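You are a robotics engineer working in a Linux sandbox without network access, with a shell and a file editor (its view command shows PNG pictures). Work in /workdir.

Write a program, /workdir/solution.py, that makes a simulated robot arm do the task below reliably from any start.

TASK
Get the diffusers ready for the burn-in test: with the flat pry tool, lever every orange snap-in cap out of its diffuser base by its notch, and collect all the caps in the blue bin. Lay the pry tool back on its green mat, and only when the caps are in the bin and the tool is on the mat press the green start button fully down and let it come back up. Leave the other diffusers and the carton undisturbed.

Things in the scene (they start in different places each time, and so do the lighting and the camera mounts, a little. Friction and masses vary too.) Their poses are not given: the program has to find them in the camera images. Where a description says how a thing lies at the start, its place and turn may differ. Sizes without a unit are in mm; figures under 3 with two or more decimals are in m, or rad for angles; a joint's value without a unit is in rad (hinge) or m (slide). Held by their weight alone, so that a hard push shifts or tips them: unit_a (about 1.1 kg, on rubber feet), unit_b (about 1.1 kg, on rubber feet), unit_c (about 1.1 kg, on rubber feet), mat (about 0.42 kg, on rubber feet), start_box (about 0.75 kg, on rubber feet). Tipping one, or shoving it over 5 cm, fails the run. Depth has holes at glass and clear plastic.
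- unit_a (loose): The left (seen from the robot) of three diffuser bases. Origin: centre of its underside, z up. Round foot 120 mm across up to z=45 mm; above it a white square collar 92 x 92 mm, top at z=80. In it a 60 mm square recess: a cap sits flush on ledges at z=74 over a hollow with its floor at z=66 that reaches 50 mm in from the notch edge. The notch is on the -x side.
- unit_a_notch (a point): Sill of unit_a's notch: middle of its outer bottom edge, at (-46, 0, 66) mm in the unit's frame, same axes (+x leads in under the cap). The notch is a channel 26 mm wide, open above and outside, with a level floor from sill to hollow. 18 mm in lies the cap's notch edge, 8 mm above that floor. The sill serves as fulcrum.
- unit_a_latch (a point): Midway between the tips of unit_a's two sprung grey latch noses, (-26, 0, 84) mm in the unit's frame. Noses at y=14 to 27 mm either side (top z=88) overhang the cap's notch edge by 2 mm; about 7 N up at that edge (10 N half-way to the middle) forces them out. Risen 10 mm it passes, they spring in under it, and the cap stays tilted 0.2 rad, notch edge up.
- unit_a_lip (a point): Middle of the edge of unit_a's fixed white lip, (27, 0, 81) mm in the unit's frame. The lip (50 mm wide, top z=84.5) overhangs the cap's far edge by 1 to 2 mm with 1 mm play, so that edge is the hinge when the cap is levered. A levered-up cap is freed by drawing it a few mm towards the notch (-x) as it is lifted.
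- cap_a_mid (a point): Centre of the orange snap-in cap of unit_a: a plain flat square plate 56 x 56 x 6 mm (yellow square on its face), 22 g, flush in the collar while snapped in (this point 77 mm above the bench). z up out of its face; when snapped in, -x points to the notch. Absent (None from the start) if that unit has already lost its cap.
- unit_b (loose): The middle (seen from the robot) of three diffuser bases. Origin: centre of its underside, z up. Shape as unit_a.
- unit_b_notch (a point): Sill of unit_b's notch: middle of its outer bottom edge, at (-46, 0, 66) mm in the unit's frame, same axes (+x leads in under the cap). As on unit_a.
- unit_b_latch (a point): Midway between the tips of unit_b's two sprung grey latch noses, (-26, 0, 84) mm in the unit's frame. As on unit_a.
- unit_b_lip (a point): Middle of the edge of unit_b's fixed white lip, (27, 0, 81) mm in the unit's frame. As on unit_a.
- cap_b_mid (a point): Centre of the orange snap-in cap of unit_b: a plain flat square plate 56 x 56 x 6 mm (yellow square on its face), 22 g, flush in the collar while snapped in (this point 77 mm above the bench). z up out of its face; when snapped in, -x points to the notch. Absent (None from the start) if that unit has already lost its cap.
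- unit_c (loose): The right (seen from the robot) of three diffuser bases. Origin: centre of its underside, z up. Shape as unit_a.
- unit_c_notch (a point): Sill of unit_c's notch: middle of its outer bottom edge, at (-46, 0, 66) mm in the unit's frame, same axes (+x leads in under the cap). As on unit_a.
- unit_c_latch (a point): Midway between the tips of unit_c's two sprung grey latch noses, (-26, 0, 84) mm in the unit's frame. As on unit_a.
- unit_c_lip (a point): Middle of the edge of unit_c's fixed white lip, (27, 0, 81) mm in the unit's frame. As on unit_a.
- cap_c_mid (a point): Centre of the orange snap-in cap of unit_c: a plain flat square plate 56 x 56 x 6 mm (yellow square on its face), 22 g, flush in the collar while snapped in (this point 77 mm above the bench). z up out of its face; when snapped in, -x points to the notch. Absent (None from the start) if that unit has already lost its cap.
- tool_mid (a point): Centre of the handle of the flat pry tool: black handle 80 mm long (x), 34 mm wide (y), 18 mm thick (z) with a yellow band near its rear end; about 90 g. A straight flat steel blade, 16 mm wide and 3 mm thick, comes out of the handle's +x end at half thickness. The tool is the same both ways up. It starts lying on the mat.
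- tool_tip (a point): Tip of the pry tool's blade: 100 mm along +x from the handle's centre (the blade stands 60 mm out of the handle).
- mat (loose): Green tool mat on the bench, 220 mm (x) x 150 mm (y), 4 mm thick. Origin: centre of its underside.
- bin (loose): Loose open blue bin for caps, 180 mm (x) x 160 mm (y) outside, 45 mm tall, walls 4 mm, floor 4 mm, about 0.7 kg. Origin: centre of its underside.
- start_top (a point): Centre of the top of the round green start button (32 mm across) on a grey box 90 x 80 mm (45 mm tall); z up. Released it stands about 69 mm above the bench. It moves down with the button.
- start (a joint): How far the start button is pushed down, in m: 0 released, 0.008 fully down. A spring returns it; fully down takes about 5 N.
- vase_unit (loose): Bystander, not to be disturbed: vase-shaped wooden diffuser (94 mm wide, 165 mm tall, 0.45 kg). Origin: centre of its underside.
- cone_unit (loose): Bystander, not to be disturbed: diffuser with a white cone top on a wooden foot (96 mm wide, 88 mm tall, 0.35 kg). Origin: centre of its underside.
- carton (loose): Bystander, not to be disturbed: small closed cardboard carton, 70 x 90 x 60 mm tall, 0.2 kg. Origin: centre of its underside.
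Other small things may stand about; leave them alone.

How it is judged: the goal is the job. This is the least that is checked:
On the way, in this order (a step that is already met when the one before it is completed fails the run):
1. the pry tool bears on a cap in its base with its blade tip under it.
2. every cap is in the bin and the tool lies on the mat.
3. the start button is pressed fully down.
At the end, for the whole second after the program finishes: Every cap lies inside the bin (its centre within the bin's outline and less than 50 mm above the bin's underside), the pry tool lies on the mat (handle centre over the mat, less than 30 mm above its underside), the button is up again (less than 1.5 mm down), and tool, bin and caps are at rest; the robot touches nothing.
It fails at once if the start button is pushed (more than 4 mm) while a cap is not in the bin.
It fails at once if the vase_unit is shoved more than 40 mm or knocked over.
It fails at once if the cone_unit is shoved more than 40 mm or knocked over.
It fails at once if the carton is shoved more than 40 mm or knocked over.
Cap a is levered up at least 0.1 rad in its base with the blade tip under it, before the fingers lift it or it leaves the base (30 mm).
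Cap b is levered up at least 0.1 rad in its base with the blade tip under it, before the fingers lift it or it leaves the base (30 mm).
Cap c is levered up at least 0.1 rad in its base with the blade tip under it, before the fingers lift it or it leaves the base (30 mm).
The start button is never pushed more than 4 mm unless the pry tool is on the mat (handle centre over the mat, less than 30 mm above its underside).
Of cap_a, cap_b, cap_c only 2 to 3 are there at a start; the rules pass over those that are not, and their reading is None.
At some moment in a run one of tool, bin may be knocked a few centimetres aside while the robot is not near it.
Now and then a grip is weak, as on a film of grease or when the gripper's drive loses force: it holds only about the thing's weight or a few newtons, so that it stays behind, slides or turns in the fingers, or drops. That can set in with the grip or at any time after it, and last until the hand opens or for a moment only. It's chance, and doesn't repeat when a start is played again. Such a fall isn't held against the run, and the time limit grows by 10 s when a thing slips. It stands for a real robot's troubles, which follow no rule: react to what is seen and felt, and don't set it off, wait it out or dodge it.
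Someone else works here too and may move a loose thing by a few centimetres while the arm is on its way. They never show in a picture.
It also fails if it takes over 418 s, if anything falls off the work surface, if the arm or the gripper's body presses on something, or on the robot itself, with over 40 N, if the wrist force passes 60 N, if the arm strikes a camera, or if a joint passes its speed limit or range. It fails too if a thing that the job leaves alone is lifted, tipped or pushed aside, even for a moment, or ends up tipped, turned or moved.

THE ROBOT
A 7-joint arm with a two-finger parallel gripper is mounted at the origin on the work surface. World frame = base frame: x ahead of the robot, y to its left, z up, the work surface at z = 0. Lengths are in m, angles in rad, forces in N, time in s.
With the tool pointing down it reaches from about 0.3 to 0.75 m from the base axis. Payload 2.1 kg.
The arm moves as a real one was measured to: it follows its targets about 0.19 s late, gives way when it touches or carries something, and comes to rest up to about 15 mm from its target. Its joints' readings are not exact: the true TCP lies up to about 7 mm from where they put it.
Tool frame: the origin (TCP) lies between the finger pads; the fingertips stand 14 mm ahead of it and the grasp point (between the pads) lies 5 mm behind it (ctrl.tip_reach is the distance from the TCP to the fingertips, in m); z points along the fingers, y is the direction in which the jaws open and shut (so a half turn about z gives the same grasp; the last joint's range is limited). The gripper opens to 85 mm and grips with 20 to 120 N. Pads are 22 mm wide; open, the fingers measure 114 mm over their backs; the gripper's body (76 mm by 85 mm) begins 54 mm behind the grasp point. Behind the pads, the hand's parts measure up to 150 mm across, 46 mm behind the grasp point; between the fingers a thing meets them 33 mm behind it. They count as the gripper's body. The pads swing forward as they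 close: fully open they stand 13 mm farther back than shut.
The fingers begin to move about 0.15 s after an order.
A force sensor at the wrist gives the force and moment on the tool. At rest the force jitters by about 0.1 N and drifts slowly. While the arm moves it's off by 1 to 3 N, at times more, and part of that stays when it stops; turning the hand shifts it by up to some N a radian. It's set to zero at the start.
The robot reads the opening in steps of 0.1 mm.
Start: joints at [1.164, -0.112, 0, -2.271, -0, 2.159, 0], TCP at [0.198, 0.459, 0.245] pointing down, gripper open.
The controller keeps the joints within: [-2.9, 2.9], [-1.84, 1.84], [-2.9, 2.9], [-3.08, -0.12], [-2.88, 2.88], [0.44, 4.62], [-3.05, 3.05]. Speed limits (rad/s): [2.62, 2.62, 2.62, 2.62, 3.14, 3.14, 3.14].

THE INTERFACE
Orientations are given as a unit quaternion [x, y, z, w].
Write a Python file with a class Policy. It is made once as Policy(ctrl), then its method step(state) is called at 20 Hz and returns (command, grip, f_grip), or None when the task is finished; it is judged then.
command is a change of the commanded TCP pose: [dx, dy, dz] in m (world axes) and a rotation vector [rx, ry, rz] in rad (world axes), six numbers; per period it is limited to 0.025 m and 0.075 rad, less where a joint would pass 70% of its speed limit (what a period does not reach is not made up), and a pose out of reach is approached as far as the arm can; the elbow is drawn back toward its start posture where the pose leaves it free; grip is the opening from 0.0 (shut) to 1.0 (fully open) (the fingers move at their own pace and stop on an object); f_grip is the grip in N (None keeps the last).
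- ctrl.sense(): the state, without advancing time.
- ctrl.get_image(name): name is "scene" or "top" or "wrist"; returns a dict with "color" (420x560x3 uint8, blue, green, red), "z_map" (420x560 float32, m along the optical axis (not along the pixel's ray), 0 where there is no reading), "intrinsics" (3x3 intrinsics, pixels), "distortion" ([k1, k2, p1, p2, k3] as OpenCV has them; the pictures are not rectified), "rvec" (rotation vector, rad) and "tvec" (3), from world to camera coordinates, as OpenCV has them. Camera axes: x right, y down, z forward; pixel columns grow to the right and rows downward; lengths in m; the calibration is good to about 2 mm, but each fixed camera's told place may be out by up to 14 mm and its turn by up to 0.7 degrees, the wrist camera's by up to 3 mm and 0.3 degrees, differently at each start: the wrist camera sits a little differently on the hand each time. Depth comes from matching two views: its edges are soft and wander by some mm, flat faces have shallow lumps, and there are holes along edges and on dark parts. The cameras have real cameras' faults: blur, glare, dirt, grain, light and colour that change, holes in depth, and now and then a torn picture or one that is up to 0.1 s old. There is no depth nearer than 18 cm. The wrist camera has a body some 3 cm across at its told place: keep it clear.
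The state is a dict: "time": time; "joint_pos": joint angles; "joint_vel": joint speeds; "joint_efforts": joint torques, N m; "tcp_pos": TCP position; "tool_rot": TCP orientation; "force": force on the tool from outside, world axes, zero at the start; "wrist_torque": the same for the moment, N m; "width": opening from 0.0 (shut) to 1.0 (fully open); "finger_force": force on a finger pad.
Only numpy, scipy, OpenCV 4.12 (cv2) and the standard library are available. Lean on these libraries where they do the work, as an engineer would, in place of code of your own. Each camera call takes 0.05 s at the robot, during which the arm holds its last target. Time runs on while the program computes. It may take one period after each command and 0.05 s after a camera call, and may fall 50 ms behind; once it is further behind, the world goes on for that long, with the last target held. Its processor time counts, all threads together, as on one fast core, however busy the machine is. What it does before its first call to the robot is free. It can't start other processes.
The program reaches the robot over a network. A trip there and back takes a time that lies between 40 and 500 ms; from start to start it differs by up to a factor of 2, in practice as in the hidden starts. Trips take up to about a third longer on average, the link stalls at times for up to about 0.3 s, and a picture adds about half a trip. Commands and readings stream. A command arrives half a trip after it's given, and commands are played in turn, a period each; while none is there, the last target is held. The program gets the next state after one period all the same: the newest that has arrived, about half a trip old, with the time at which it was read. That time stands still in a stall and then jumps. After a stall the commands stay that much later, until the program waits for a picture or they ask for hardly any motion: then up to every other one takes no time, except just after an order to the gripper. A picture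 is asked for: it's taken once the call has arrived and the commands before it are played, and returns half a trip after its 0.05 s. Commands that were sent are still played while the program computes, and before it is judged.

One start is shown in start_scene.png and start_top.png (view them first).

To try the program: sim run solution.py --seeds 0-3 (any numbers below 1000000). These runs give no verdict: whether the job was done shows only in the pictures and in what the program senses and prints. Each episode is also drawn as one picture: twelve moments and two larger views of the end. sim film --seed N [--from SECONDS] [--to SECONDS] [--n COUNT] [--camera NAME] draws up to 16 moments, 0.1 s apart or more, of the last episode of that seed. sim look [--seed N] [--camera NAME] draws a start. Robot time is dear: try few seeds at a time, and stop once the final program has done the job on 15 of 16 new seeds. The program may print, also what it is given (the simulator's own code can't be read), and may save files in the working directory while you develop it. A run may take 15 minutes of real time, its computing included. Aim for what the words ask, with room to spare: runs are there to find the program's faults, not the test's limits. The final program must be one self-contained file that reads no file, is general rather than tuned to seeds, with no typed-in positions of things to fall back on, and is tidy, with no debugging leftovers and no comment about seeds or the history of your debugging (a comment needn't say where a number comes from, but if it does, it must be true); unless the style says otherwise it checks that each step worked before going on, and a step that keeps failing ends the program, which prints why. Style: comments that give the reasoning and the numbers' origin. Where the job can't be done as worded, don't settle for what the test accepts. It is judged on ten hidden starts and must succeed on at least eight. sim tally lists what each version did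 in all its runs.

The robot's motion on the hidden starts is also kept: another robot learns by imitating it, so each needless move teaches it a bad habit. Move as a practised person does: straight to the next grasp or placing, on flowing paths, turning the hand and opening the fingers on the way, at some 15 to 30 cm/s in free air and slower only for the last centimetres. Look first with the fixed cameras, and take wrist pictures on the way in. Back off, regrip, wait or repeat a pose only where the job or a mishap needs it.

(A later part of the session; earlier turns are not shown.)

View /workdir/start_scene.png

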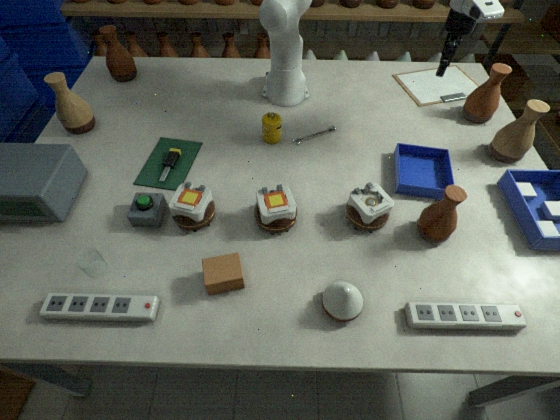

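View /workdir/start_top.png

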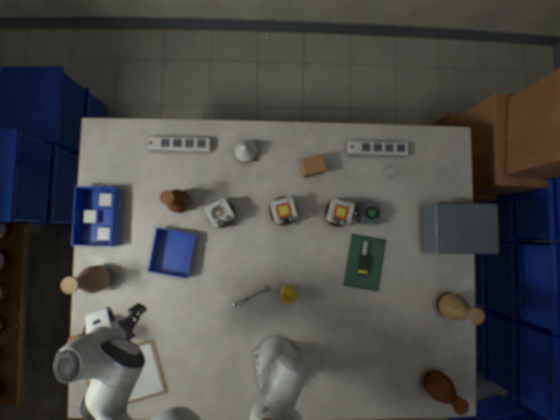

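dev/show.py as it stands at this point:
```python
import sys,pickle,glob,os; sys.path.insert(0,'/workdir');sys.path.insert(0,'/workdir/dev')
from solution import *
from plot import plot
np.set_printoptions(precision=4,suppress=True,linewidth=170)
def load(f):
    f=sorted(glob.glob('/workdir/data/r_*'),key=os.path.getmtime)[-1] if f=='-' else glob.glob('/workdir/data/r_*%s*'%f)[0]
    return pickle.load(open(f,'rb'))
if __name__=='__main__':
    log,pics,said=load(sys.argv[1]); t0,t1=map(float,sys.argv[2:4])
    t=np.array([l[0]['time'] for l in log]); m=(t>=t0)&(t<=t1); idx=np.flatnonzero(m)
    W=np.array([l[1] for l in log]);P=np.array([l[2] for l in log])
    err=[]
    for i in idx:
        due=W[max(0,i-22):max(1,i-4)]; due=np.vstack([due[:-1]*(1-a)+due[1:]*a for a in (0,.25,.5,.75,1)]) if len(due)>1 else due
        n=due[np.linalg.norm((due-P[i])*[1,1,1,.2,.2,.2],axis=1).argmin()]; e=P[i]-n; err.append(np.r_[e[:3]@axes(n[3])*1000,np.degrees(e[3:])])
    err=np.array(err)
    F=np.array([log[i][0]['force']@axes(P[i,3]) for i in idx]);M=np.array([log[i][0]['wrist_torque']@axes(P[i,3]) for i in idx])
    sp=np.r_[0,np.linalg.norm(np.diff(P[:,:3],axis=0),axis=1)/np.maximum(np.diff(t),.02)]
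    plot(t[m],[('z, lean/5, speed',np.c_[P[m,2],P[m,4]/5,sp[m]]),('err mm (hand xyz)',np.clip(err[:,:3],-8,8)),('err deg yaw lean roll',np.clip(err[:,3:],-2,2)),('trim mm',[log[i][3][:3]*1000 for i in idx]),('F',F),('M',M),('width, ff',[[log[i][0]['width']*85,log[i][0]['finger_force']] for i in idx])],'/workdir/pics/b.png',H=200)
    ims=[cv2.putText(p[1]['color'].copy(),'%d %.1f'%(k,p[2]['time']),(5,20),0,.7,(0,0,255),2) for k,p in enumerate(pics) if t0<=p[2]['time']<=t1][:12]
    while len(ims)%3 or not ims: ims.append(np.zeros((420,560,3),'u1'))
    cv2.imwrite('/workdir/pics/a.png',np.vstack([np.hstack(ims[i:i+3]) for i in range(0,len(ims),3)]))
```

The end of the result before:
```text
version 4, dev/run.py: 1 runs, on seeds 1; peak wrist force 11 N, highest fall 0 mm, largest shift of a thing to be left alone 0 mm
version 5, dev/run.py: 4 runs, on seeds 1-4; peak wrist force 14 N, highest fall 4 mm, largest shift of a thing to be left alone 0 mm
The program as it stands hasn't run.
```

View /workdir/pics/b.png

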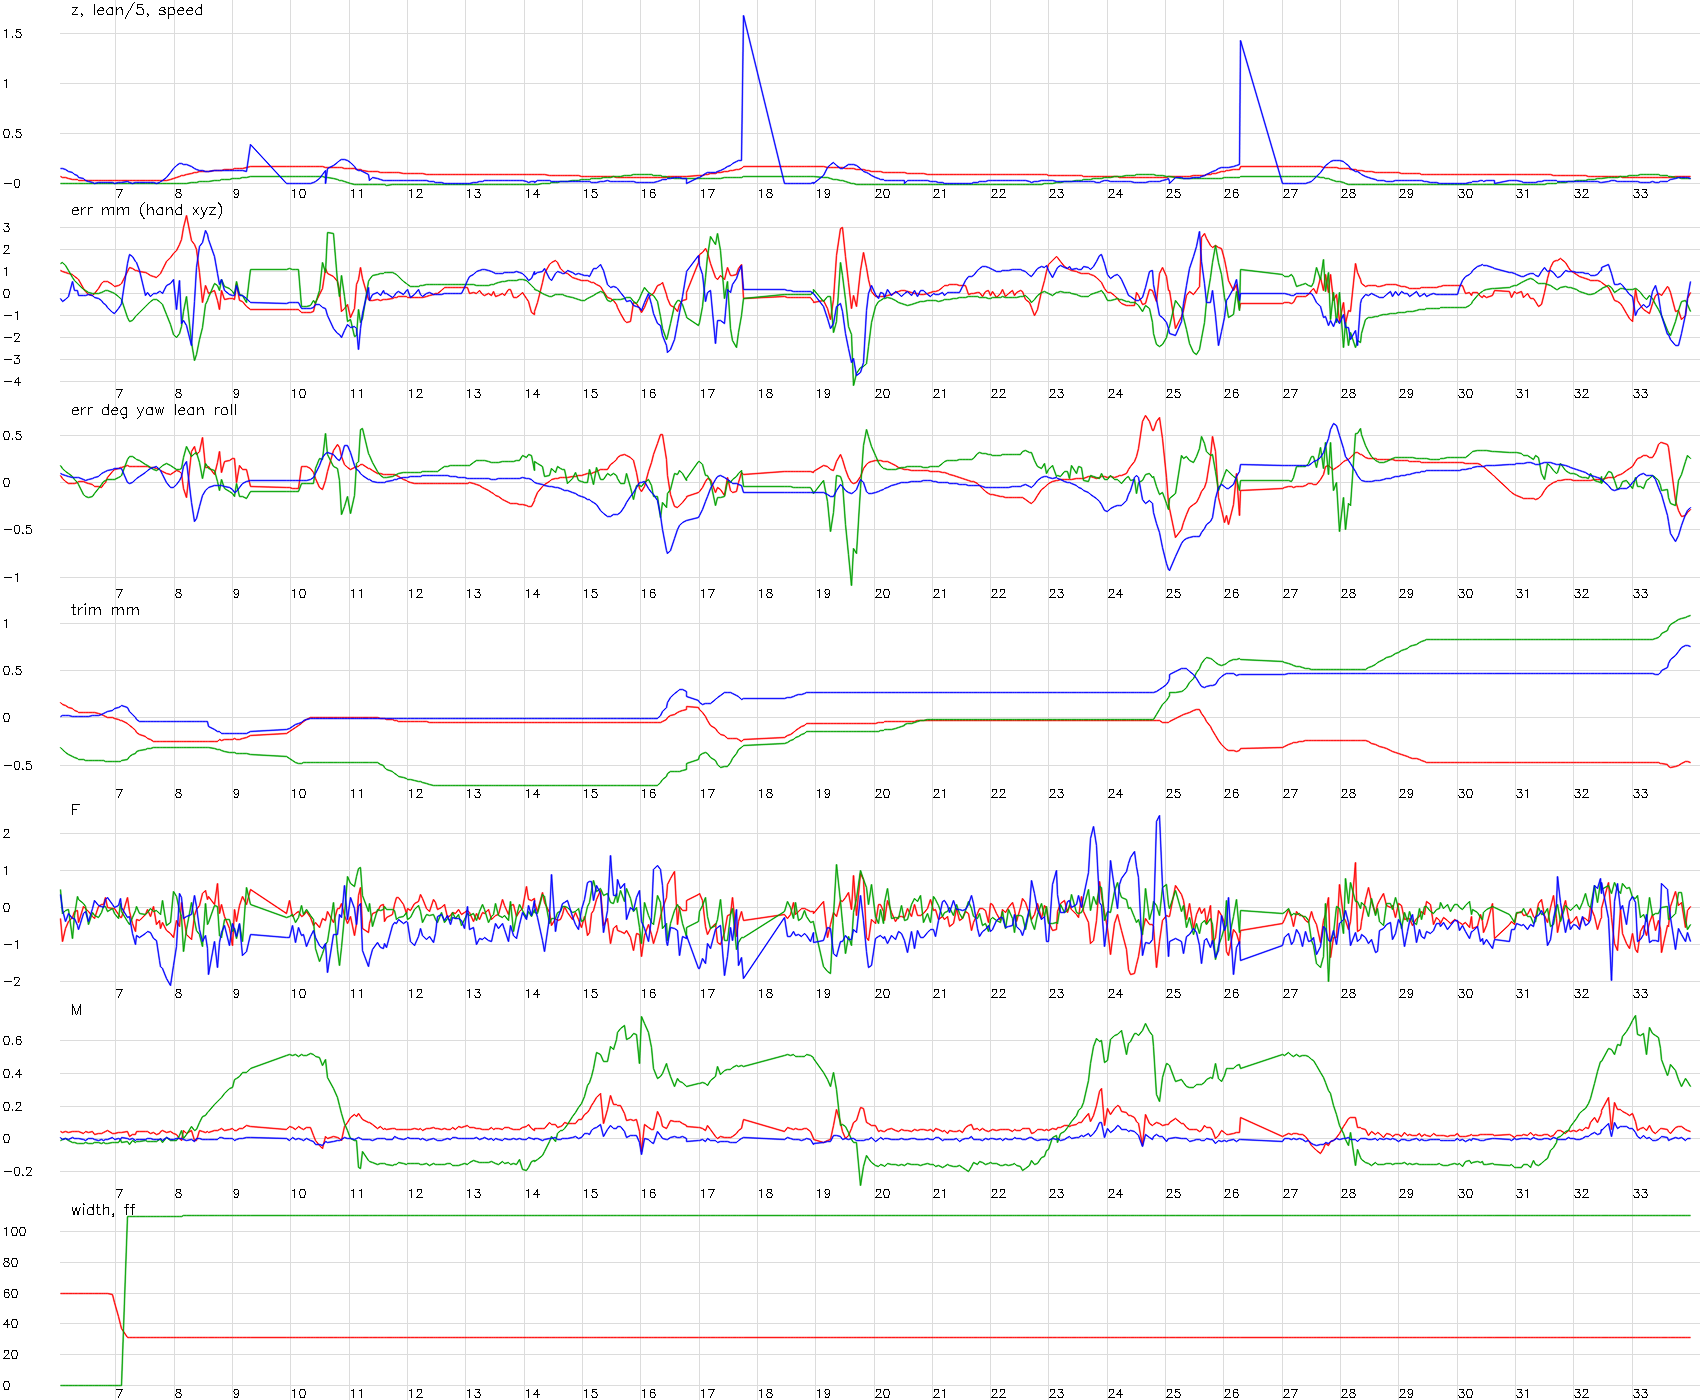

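```bash
cd /workdir; sed -i "s/sp=np.r_\[0,np.linalg.norm(np.diff(P\[:,:3\],axis=0),axis=1)\/np.maximum(np.diff(t),.02)\]/sp=np.array([np.linalg.norm(kinematics(l[0]['joint_pos'])[2][:3]@l[0]['joint_vel']) for l in log])/" dev/show.py
cat > dev/speed.py <<'E'
from show import *
log,pics,said=load(sys.argv[1]);t=np.array([l[0]['time'] for l in log])
V=np.array([kinematics(l[0]['joint_pos'])[2]@l[0]['joint_vel'] for l in log]);P=np.array([l[0]['tcp_pos'] for l in log])
o=[]
for a in np.arange(0,t[-1],20):
    m=(t>=a)&(t<a+20)
    if m.sum()<3: continue
    tt=np.r_[a,t[m],a+20];Y=np.c_[np.linalg.norm(V[m,:3],axis=1),np.linalg.norm(V[m,3:],axis=1)/5,P[m,2],[log[i][0]['width']*.085 for i in np.flatnonzero(m)],[np.linalg.norm(log[i][5][:3])*20 for i in np.flatnonzero(m)]]
    plot(tt,[('speed, turn/5, z, width, cmd',np.vstack([Y[0],Y,Y[-1]]))],'pics/n.png',H=330);o.append(cv2.imread('pics/n.png'))
cv2.imwrite('pics/b.png',np.vstack(o))
E
python3 dev/speed.py 8051
cat > dev/lev.py <<'E'
from show import *
o=[];D=[]
for f in sys.argv[1:]:
    log,pics,said=load(f)
    sc=[p[1]['color'] for p in pics if p[0]=='scene'];a,b=[cv2.resize(x[160:290,130:440],None,fx=2.7,fy=2.7,interpolation=cv2.INTER_CUBIC) for x in (sc[0],sc[-1])]
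    ga,gb=[cv2.cvtColor(x,cv2.COLOR_BGR2GRAY).astype(float) for x in (a,b)];gb*=np.median(ga)/np.median(gb);D.append(np.dstack([ga,ga,gb]).clip(0,255).astype('u1'))
    st=[l[0] for l in log];t=np.array([s['time'] for s in st]);row=[]
    for k,x in said:
        if x=='in' or x.startswith('in '):
            i=np.arange(k-35,k+75);P=np.array([log[j][2] for j in i]);F=np.array([st[j]['force']@axes(p[3]) for j,p in zip(i,P)]);M=np.array([st[j]['wrist_torque']@axes(p[3]) for j,p in zip(i,P)])
            My=M[:,1]-1.42*np.sin(P[:,4])
            plot(t[i],[('Fx,Fy,Fz, lean*10',np.c_[F,P[:,4]*10]),('My-grav, at sill',np.c_[My,My+0.26*(F[:,0]*np.cos(P[:,4])+F[:,2]*np.sin(P[:,4]))+.05*F[:,2]])],'pics/n.png',W=560,H=180);row.append(cv2.imread('pics/n.png'))
    while len(row)<3: row.append(0*row[0])
    o.append(np.hstack(row[:3]))
cv2.imwrite('pics/c.png',np.vstack(o));cv2.imwrite('pics/a.png',np.vstack([np.hstack(D[i:i+2]) for i in range(0,len(D)-1,2)]))
E
python3 dev/lev.py 8049 8051 8055 8054
```

View /workdir/pics/b.png

View /workdir/pics/c.png

View /workdir/pics/a.png

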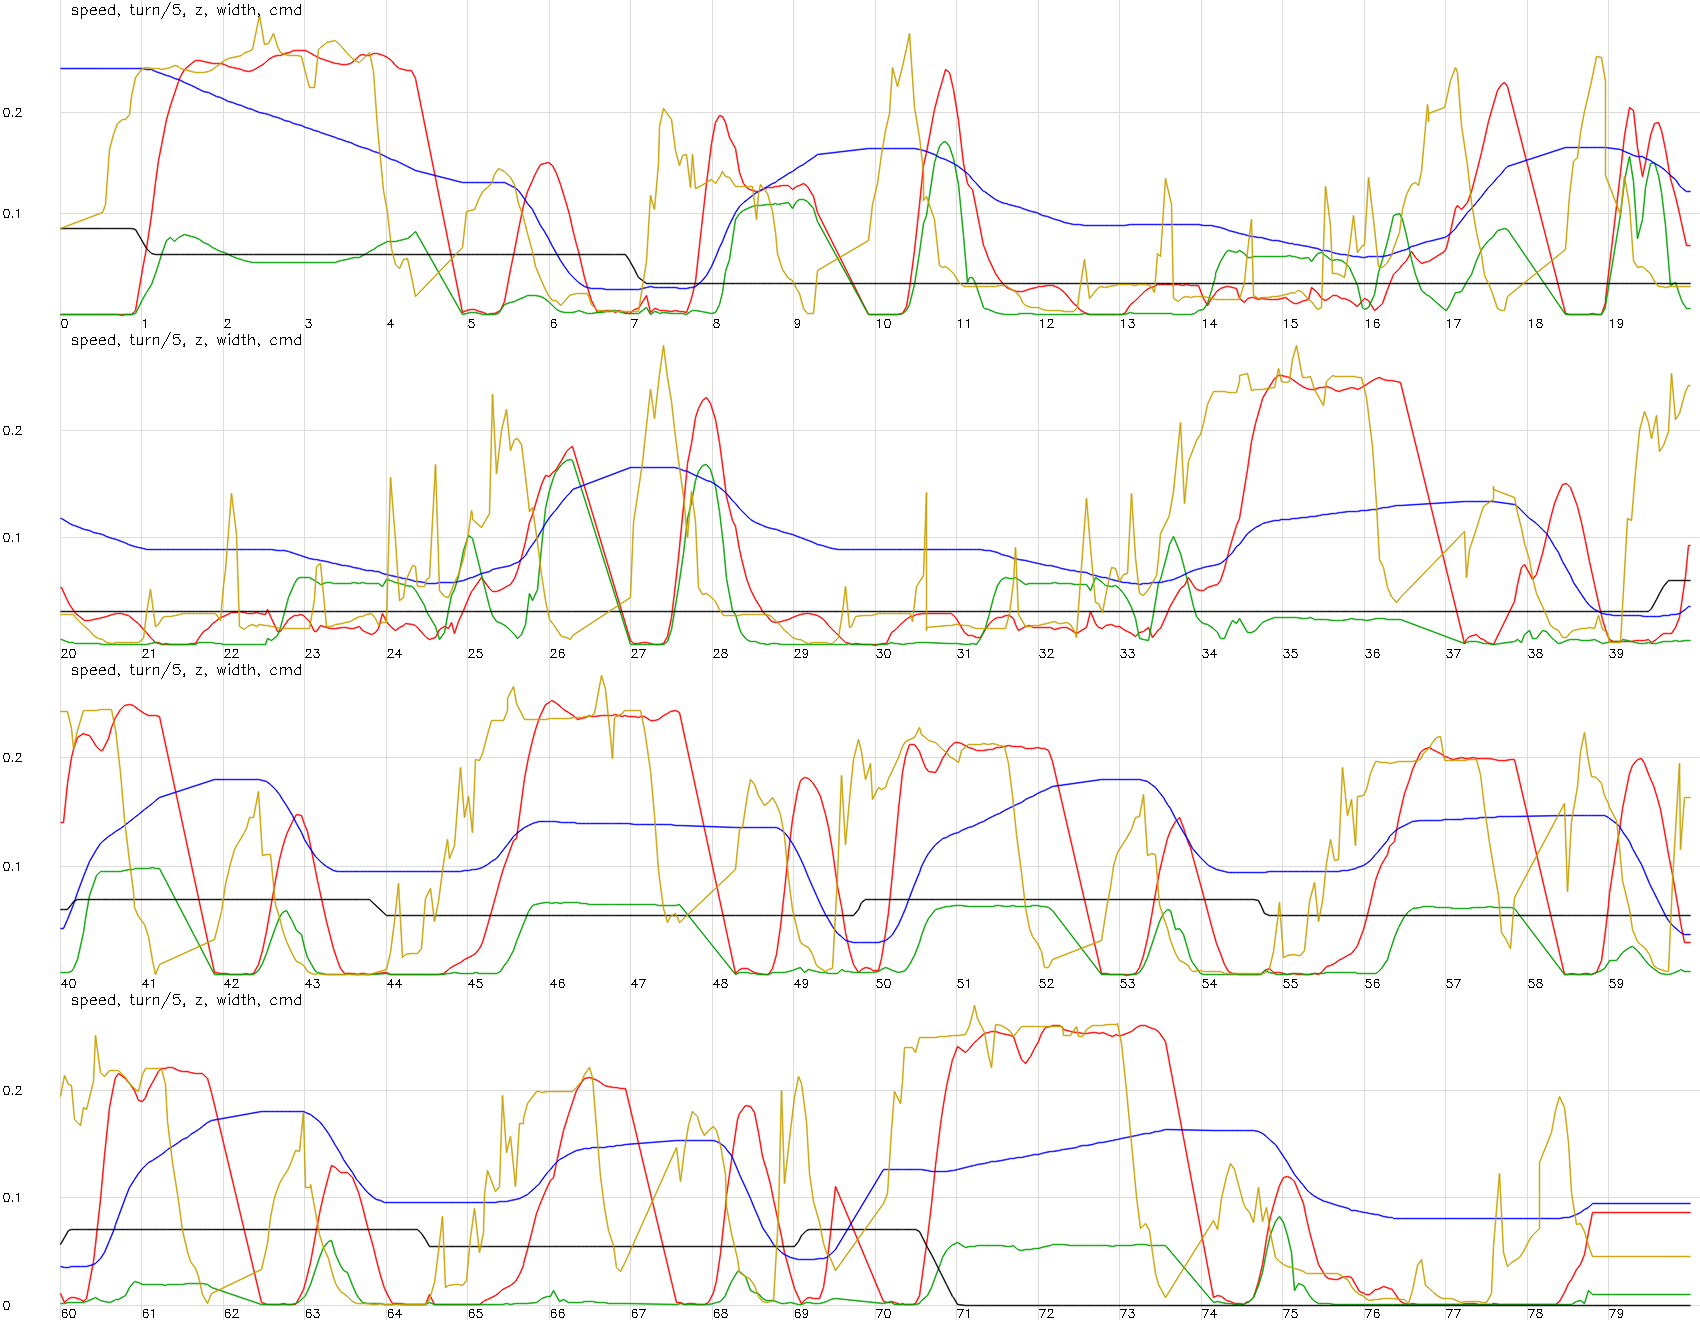

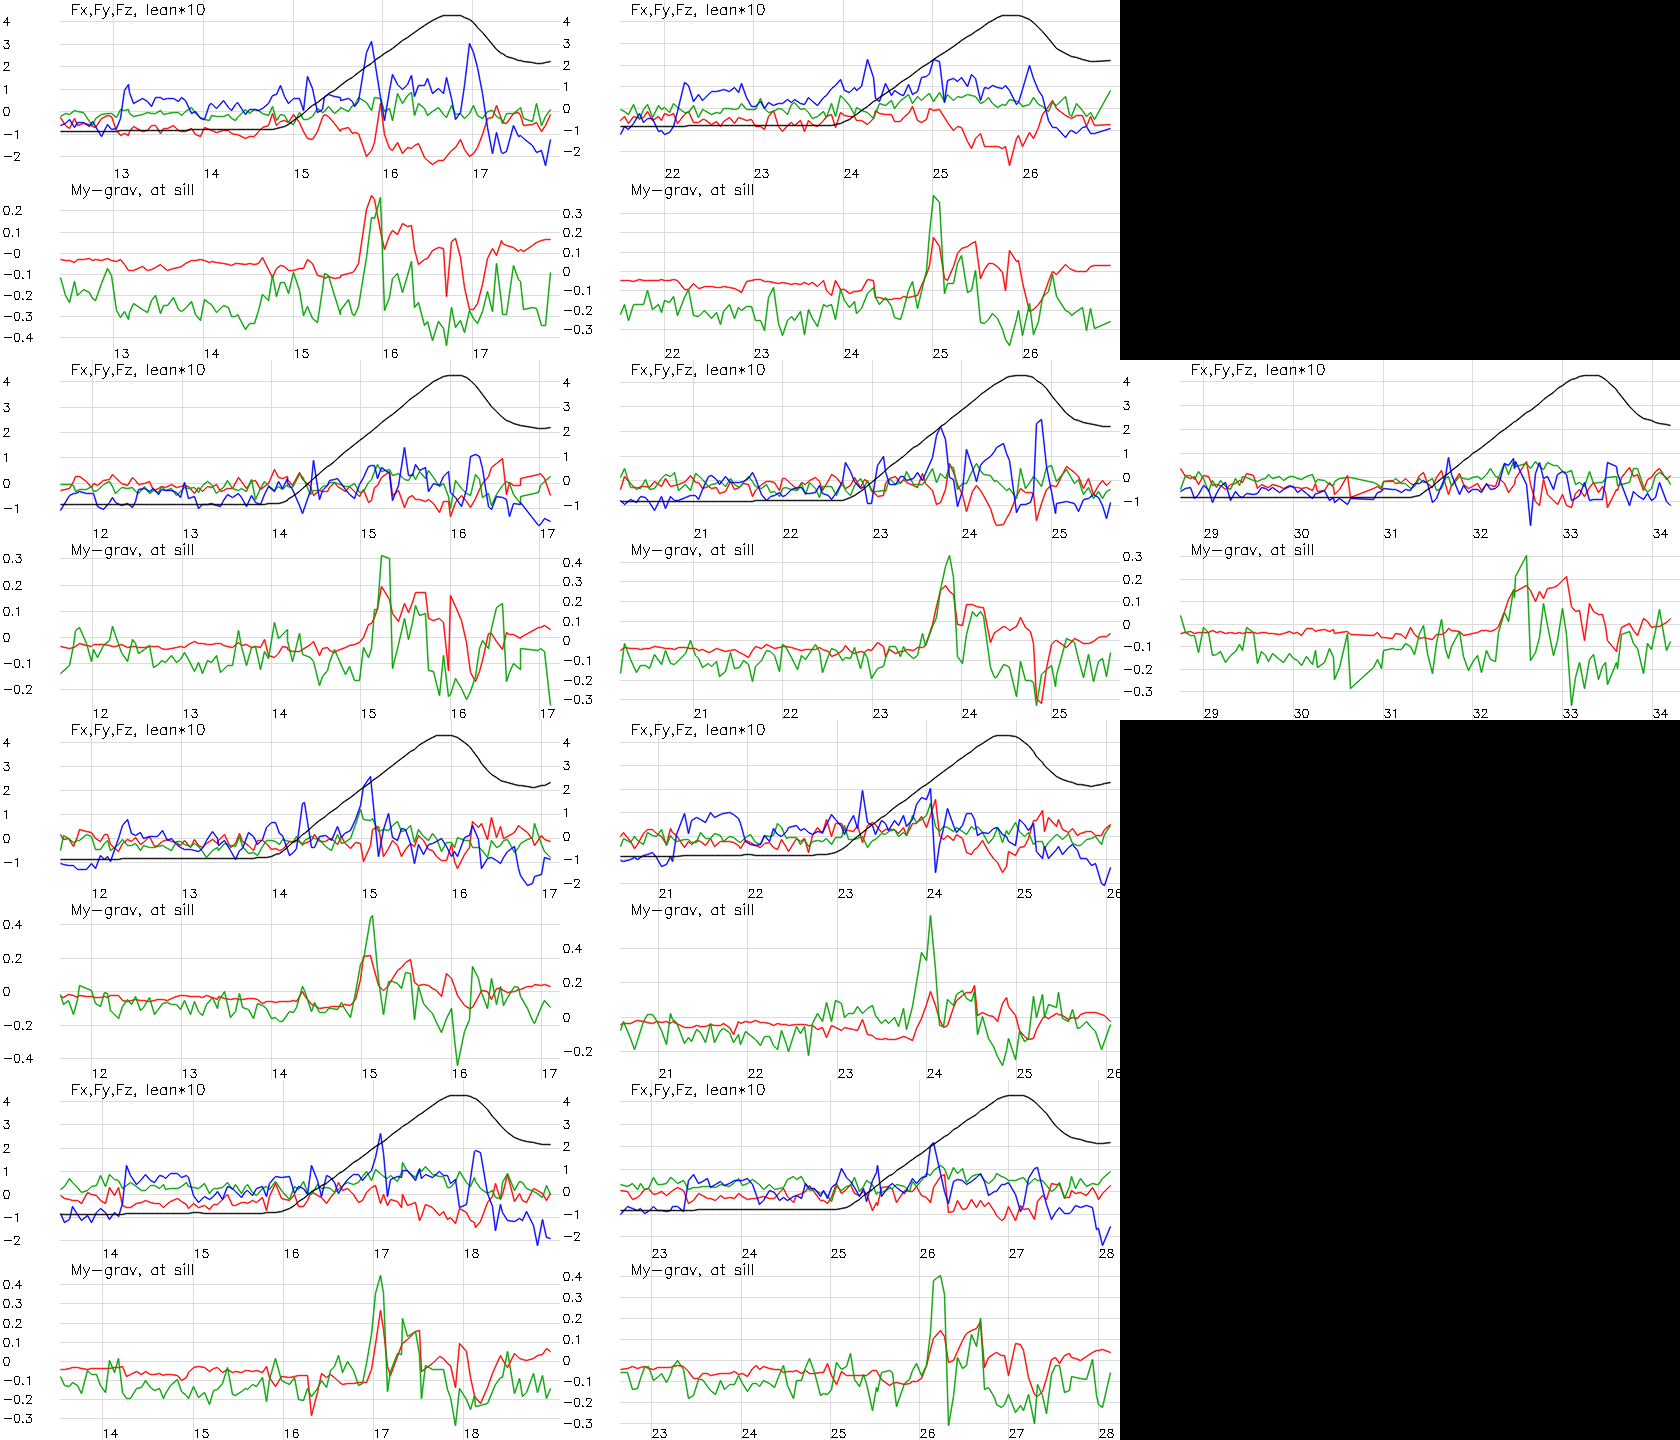

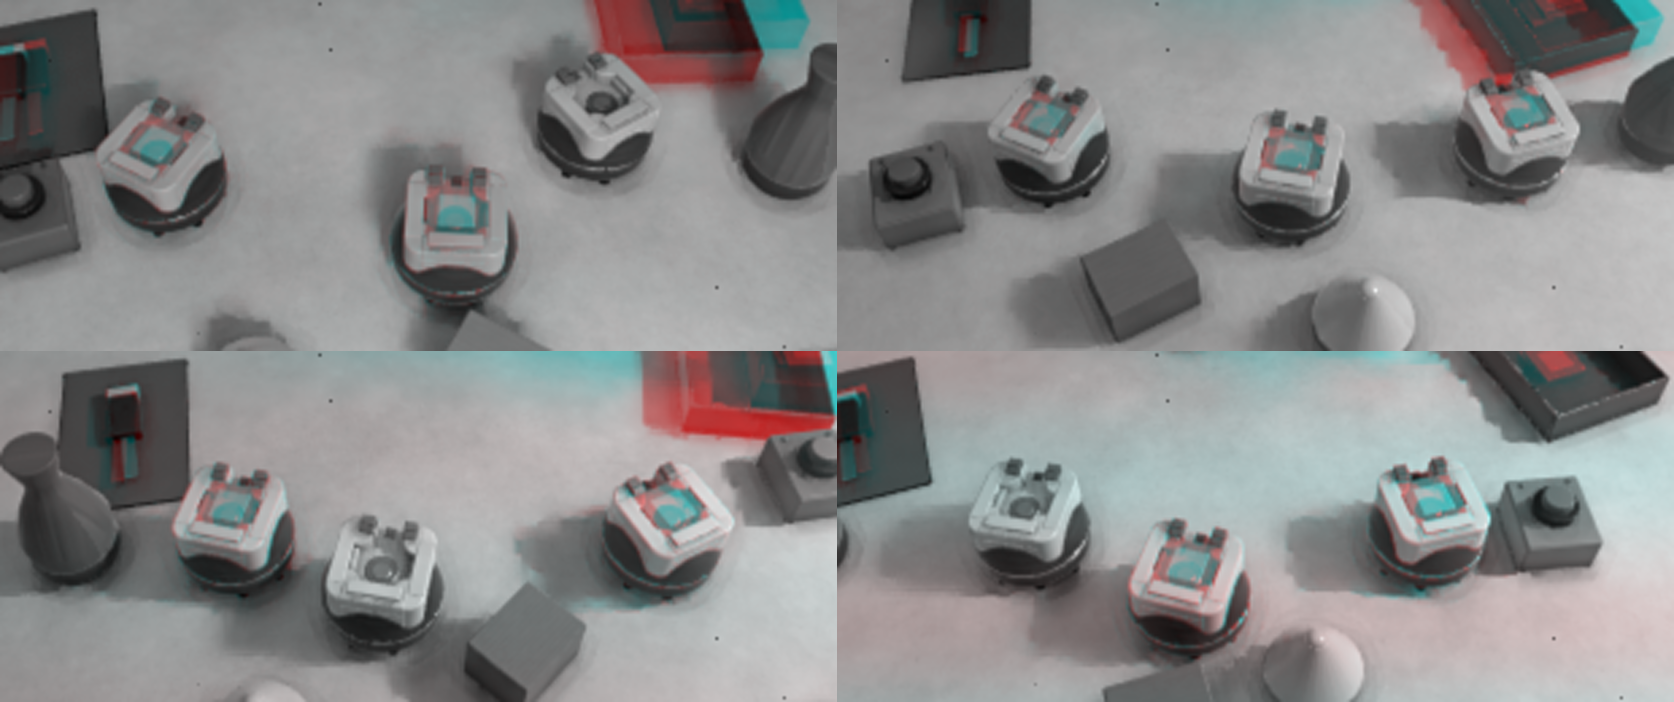

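```bash
cd /workdir; cat > dev/t4.py <<'E'
from show import *
def S(t): return '-' if t is None else '(%.0f %.0f %.0f y%.0f t%.2f)'%(*(t.pos*1000),np.degrees(t.yaw),t.tilt)
for f in sys.argv[1:]:
    log,pics,said=load(f);Q=np.array([l[0]['joint_pos'] for l in log]);print(f,Q.min(0),Q.max(0))
    mat=b=None
    for k,(n,im,st,i) in enumerate(pics):
        v=View(n,im);l=log[max(0,min(i,len(log))-1)];ex=''
        m2=find_mat(v,mat);b2=find_bin(v,b)
        if v.fixed: mat,b=m2,b2
        elif l[7] is not None:
            bd=band_in_hand(v);ex='band %s sunk %.1f'%(bd*1000,1000*(l[7][2]+.0095-bd[2]))
        print(' ',k,n,'%.1f'%st['time'],'v%.0f'%(1000*np.linalg.norm(kinematics(st['joint_pos'])[2][:3]@st['joint_vel'])),'tool',S(find_tool(v)),'caps',*[S(c) for c in find_caps(v,True)],'mat',S(m2),'bin',S(b2),ex)
E
python3 dev/t4.py 8049 8051 8055 8054; python3 dev/show.py 8054 35 62
```

View /workdir/pics/b.png

View /workdir/pics/a.png

```text
8049 [-0.6466 -0.4446 -0.5947 -2.7083 -0.3991  2.159  -1.1294] [ 1.164   0.7228  0.3596 -1.4956  0.2316  3.3057  0.8036]
  0 scene 0.3 v0 tool (411 -428 19 y12 t0.00) caps (582 -236 79 y-31 t0.00) (683 44 81 y-6 t0.00) mat (431 -401 4 y12 t0.00) bin (390 338 4 y177 t0.00) 
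  1 top 0.9 v0 tool (400 -417 19 y12 t0.00) caps (671 55 81 y-9 t0.00) (572 -226 78 y-35 t0.00) mat (420 -391 4 y12 t0.00) bin (371 351 4 y177 t0.00) 
  2 wrist 5.7 v4 tool (407 -430 27 y9 t0.01) caps mat (423 -403 9 y12 t0.00) bin - 
  3 wrist 10.6 v1 tool - caps (577 -235 84 y-32 t0.02) mat (423 -403 10 y12 t0.00) bin - band [-37.4227  -1.1089  -0.258 ] sunk 1.5
  4 wrist 19.7 v1 tool - caps (680 46 85 y-8 t0.01) mat - bin - band [-37.044   -2.1045  -1.2462] sunk 2.5
  5 wrist 29.2 v10 tool - caps mat (422 -399 9 y12 t0.00) bin - band [-37.0711  -2.5933  -1.2462] sunk 2.5
  6 wrist 33.7 v1 tool - caps (578 -238 91 y-32 t0.17) mat (427 -402 11 y12 t0.00) bin - 
  7 wrist 39.9 v31 tool - caps mat - bin (374 338 7 y87 t0.00) 
  8 wrist 46.5 v1 tool - caps (681 43 91 y-8 t0.17) mat - bin - 
  9 wrist 52.7 v9 tool - caps mat - bin (334 409 7 y177 t0.00) 
  10 scene 55.4 v13 tool (408 -403 21 y12 t0.00) caps (335 400 16 y5 t0.00) mat (435 -401 4 y12 t0.00) bin (345 404 4 y177 t0.00) 
  11 wrist 59.5 v6 tool - caps mat (452 -364 10 y102 t0.00) bin - 
  12 wrist 63.7 v6 tool - caps mat (452 -364 11 y102 t0.00) bin - 
8051 [-0.5737 -0.4205 -0.6648 -2.8434 -0.6415  2.1587 -1.0924] [ 1.164   0.7474  0.3643 -1.4488  0.233   3.3279  1.008 ]
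  0 scene 0.3 v0 tool (322 -341 21 y4 t0.00) caps (578 267 81 y15 t0.00) (572 -214 80 y-26 t0.00) (624 34 81 y-14 t0.00) mat (335 -346 4 y6 t0.00) bin (377 334 4 y18 t0.00) 
  1 wrist 4.9 v4 tool (326 -346 26 y7 t0.01) caps mat (339 -354 9 y6 t0.00) bin - 
  2 wrist 9.9 v0 tool - caps (577 -219 86 y-27 t0.02) mat (339 -354 12 y6 t0.00) bin - band [-36.791    0.8183  -2.2496] sunk 1.6
  3 wrist 18.4 v2 tool (564 -204 73 y136 t0.81) caps (629 30 86 y-14 t0.01) (578 -217 91 y-26 t0.16) mat - bin - band [-36.7409   0.8249  -2.2496] sunk 1.6
  4 wrist 26.9 v7 tool (611 42 74 y152 t0.75) caps (629 33 91 y-14 t0.15) (583 265 86 y15 t0.01) mat - bin - band [-36.1146   0.9769  -4.3039] sunk 3.6
  5 wrist 37.2 v10 tool - caps mat (339 -354 9 y6 t0.00) bin - band [-36.7279   0.5425  -2.2496] sunk 1.6
  6 wrist 41.9 v2 tool (560 -211 75 y151 t0.69) caps (578 -221 91 y-27 t0.18) mat - bin - 
  7 wrist 48.2 v12 tool - caps mat - bin (392 314 9 y108 t0.00) 
  8 wrist 52.7 v1 tool (612 39 76 y151 t0.66) caps (631 29 91 y-14 t0.17) mat - bin - 
  9 wrist 58.4 v2 tool - caps (364 348 15 y20 t0.02) mat - bin (360 367 8 y15 t0.00) 
  10 wrist 62.4 v0 tool - caps (586 264 91 y14 t0.18) mat - bin (367 365 8 y18 t0.00) 
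  11 wrist 67.5 v4 tool - caps (360 368 21 y14 t0.01) mat - bin (356 361 9 y108 t0.00) 
  12 scene 70.1 v16 tool (311 -351 19 y4 t0.00) caps (342 364 18 y26 t0.00) mat (335 -346 4 y6 t0.00) bin (357 370 4 y18 t0.00) 
  13 wrist 74.1 v6 tool - caps mat - bin - 
  14 wrist 79.4 v5 tool - caps mat - bin - 
8055 [-0.5153 -0.4342 -0.5691 -2.7126 -0.2054  2.159  -1.0033] [ 1.164   0.7008  0.3613 -1.5143  0.2186  3.2939  0.    ]
  0 scene 0.3 v0 tool (426 -328 19 y12 t0.00) caps (618 -182 80 y-18 t0.00) (635 252 79 y24 t0.00) mat (450 -328 4 y9 t0.00) bin (395 409 4 y171 t0.00) 
  1 top 0.8 v0 tool (434 -330 18 y12 t0.00) caps (644 247 81 y14 t0.00) (625 -184 83 y-14 t0.00) mat (459 -331 4 y6 t0.00) bin (403 404 4 y171 t0.00) 
  2 wrist 5.1 v3 tool (428 -333 26 y12 t0.02) caps mat (451 -336 9 y6 t0.00) bin - 
  3 wrist 9.8 v1 tool - caps (621 -187 84 y-15 t0.00) mat (455 -336 10 y9 t0.00) bin - band [-37.5368   0.3259   1.6737] sunk -0.8
  4 wrist 18.8 v1 tool - caps (641 246 84 y24 t0.01) mat - bin - band [-37.0357   1.0037   0.2304] sunk 0.7
  5 wrist 28.7 v16 tool - caps mat (451 -336 9 y6 t0.00) bin - band [-37.4429   0.4208   1.6737] sunk -0.8
  6 wrist 33.0 v1 tool (600 -184 75 y164 t0.65) caps (621 -190 91 y-16 t0.18) mat (451 -336 12 y6 t0.00) bin - 
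  7 wrist 39.0 v21 tool - caps mat - bin (355 476 7 y0 t0.00) 
  8 wrist 43.5 v2 tool (622 240 75 y192 t0.67) caps (643 244 91 y24 t0.18) mat - bin - 
  9 wrist 48.9 v1 tool - caps (357 475 14 y2 t0.02) mat - bin (368 490 8 y171 t0.00) 
  10 scene 51.3 v24 tool (427 -332 18 y8 t0.00) caps (351 492 13 y-4 t0.00) mat (450 -328 4 y9 t0.00) bin (361 500 4 y171 t0.00) 
  11 wrist 53.5 v3 tool - caps mat - bin (377 497 7 y81 t0.00) 
  12 wrist 58.6 v21 tool - caps mat - bin (381 496 6 y81 t0.00) 
8054 [-0.6785 -0.4516 -0.6162 -2.7166 -0.3903  2.159  -1.2836] [ 1.164   0.6303  0.287  -1.6608  0.2325  3.315   0.7485]
  0 scene 0.4 v1 tool (396 -444 24 y16 t0.00) caps (600 205 83 y12 t0.00) (667 -39 81 y-19 t0.00) mat (406 -432 4 y15 t0.00) bin (351 417 4 y21 t0.00) 
  1 top 1.1 v0 tool (384 -445 15 y16 t0.00) caps (664 -38 82 y-19 t0.00) (601 208 79 y12 t0.00) mat (401 -430 4 y15 t0.00) bin (348 424 4 y21 t0.00) 
  2 wrist 6.0 v4 tool (390 -450 23 y15 t0.01) caps mat (402 -433 5 y15 t0.00) bin - 
  3 wrist 11.7 v3 tool - caps (670 -40 80 y-19 t0.02) mat - bin - band [-37.4242   0.4414   0.7152] sunk -0.6
  4 wrist 20.9 v0 tool - caps (603 206 80 y12 t0.01) mat - bin - band [-36.8271   0.8437  -1.2462] sunk 1.3
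  5 wrist 31.0 v10 tool - caps mat (402 -433 5 y18 t0.00) bin - band [-37.0804   0.2833  -0.258 ] sunk 0.3
  6 wrist 36.4 v2 tool - caps (670 -44 87 y-18 t0.18) mat - bin - 
  7 wrist 43.1 v3 tool - caps mat - bin (344 410 4 y108 t0.00) 
  8 wrist 47.7 v1 tool (582 202 71 y182 t0.67) caps (604 203 87 y12 t0.18) mat - bin - 
  9 wrist 52.7 v5 tool - caps (340 407 10 y18 t0.02) mat - bin (344 410 4 y108 t0.00) 
  10 scene 55.3 v20 tool (385 -436 21 y16 t0.00) caps (341 408 18 y20 t0.00) mat (410 -431 4 y15 t0.00) bin (352 413 4 y21 t0.00) 
  11 wrist 57.7 v3 tool - caps mat - bin (356 414 2 y21 t0.00) 
  12 wrist 62.0 v5 tool - caps mat - bin (357 411 1 y21 t0.00)
```

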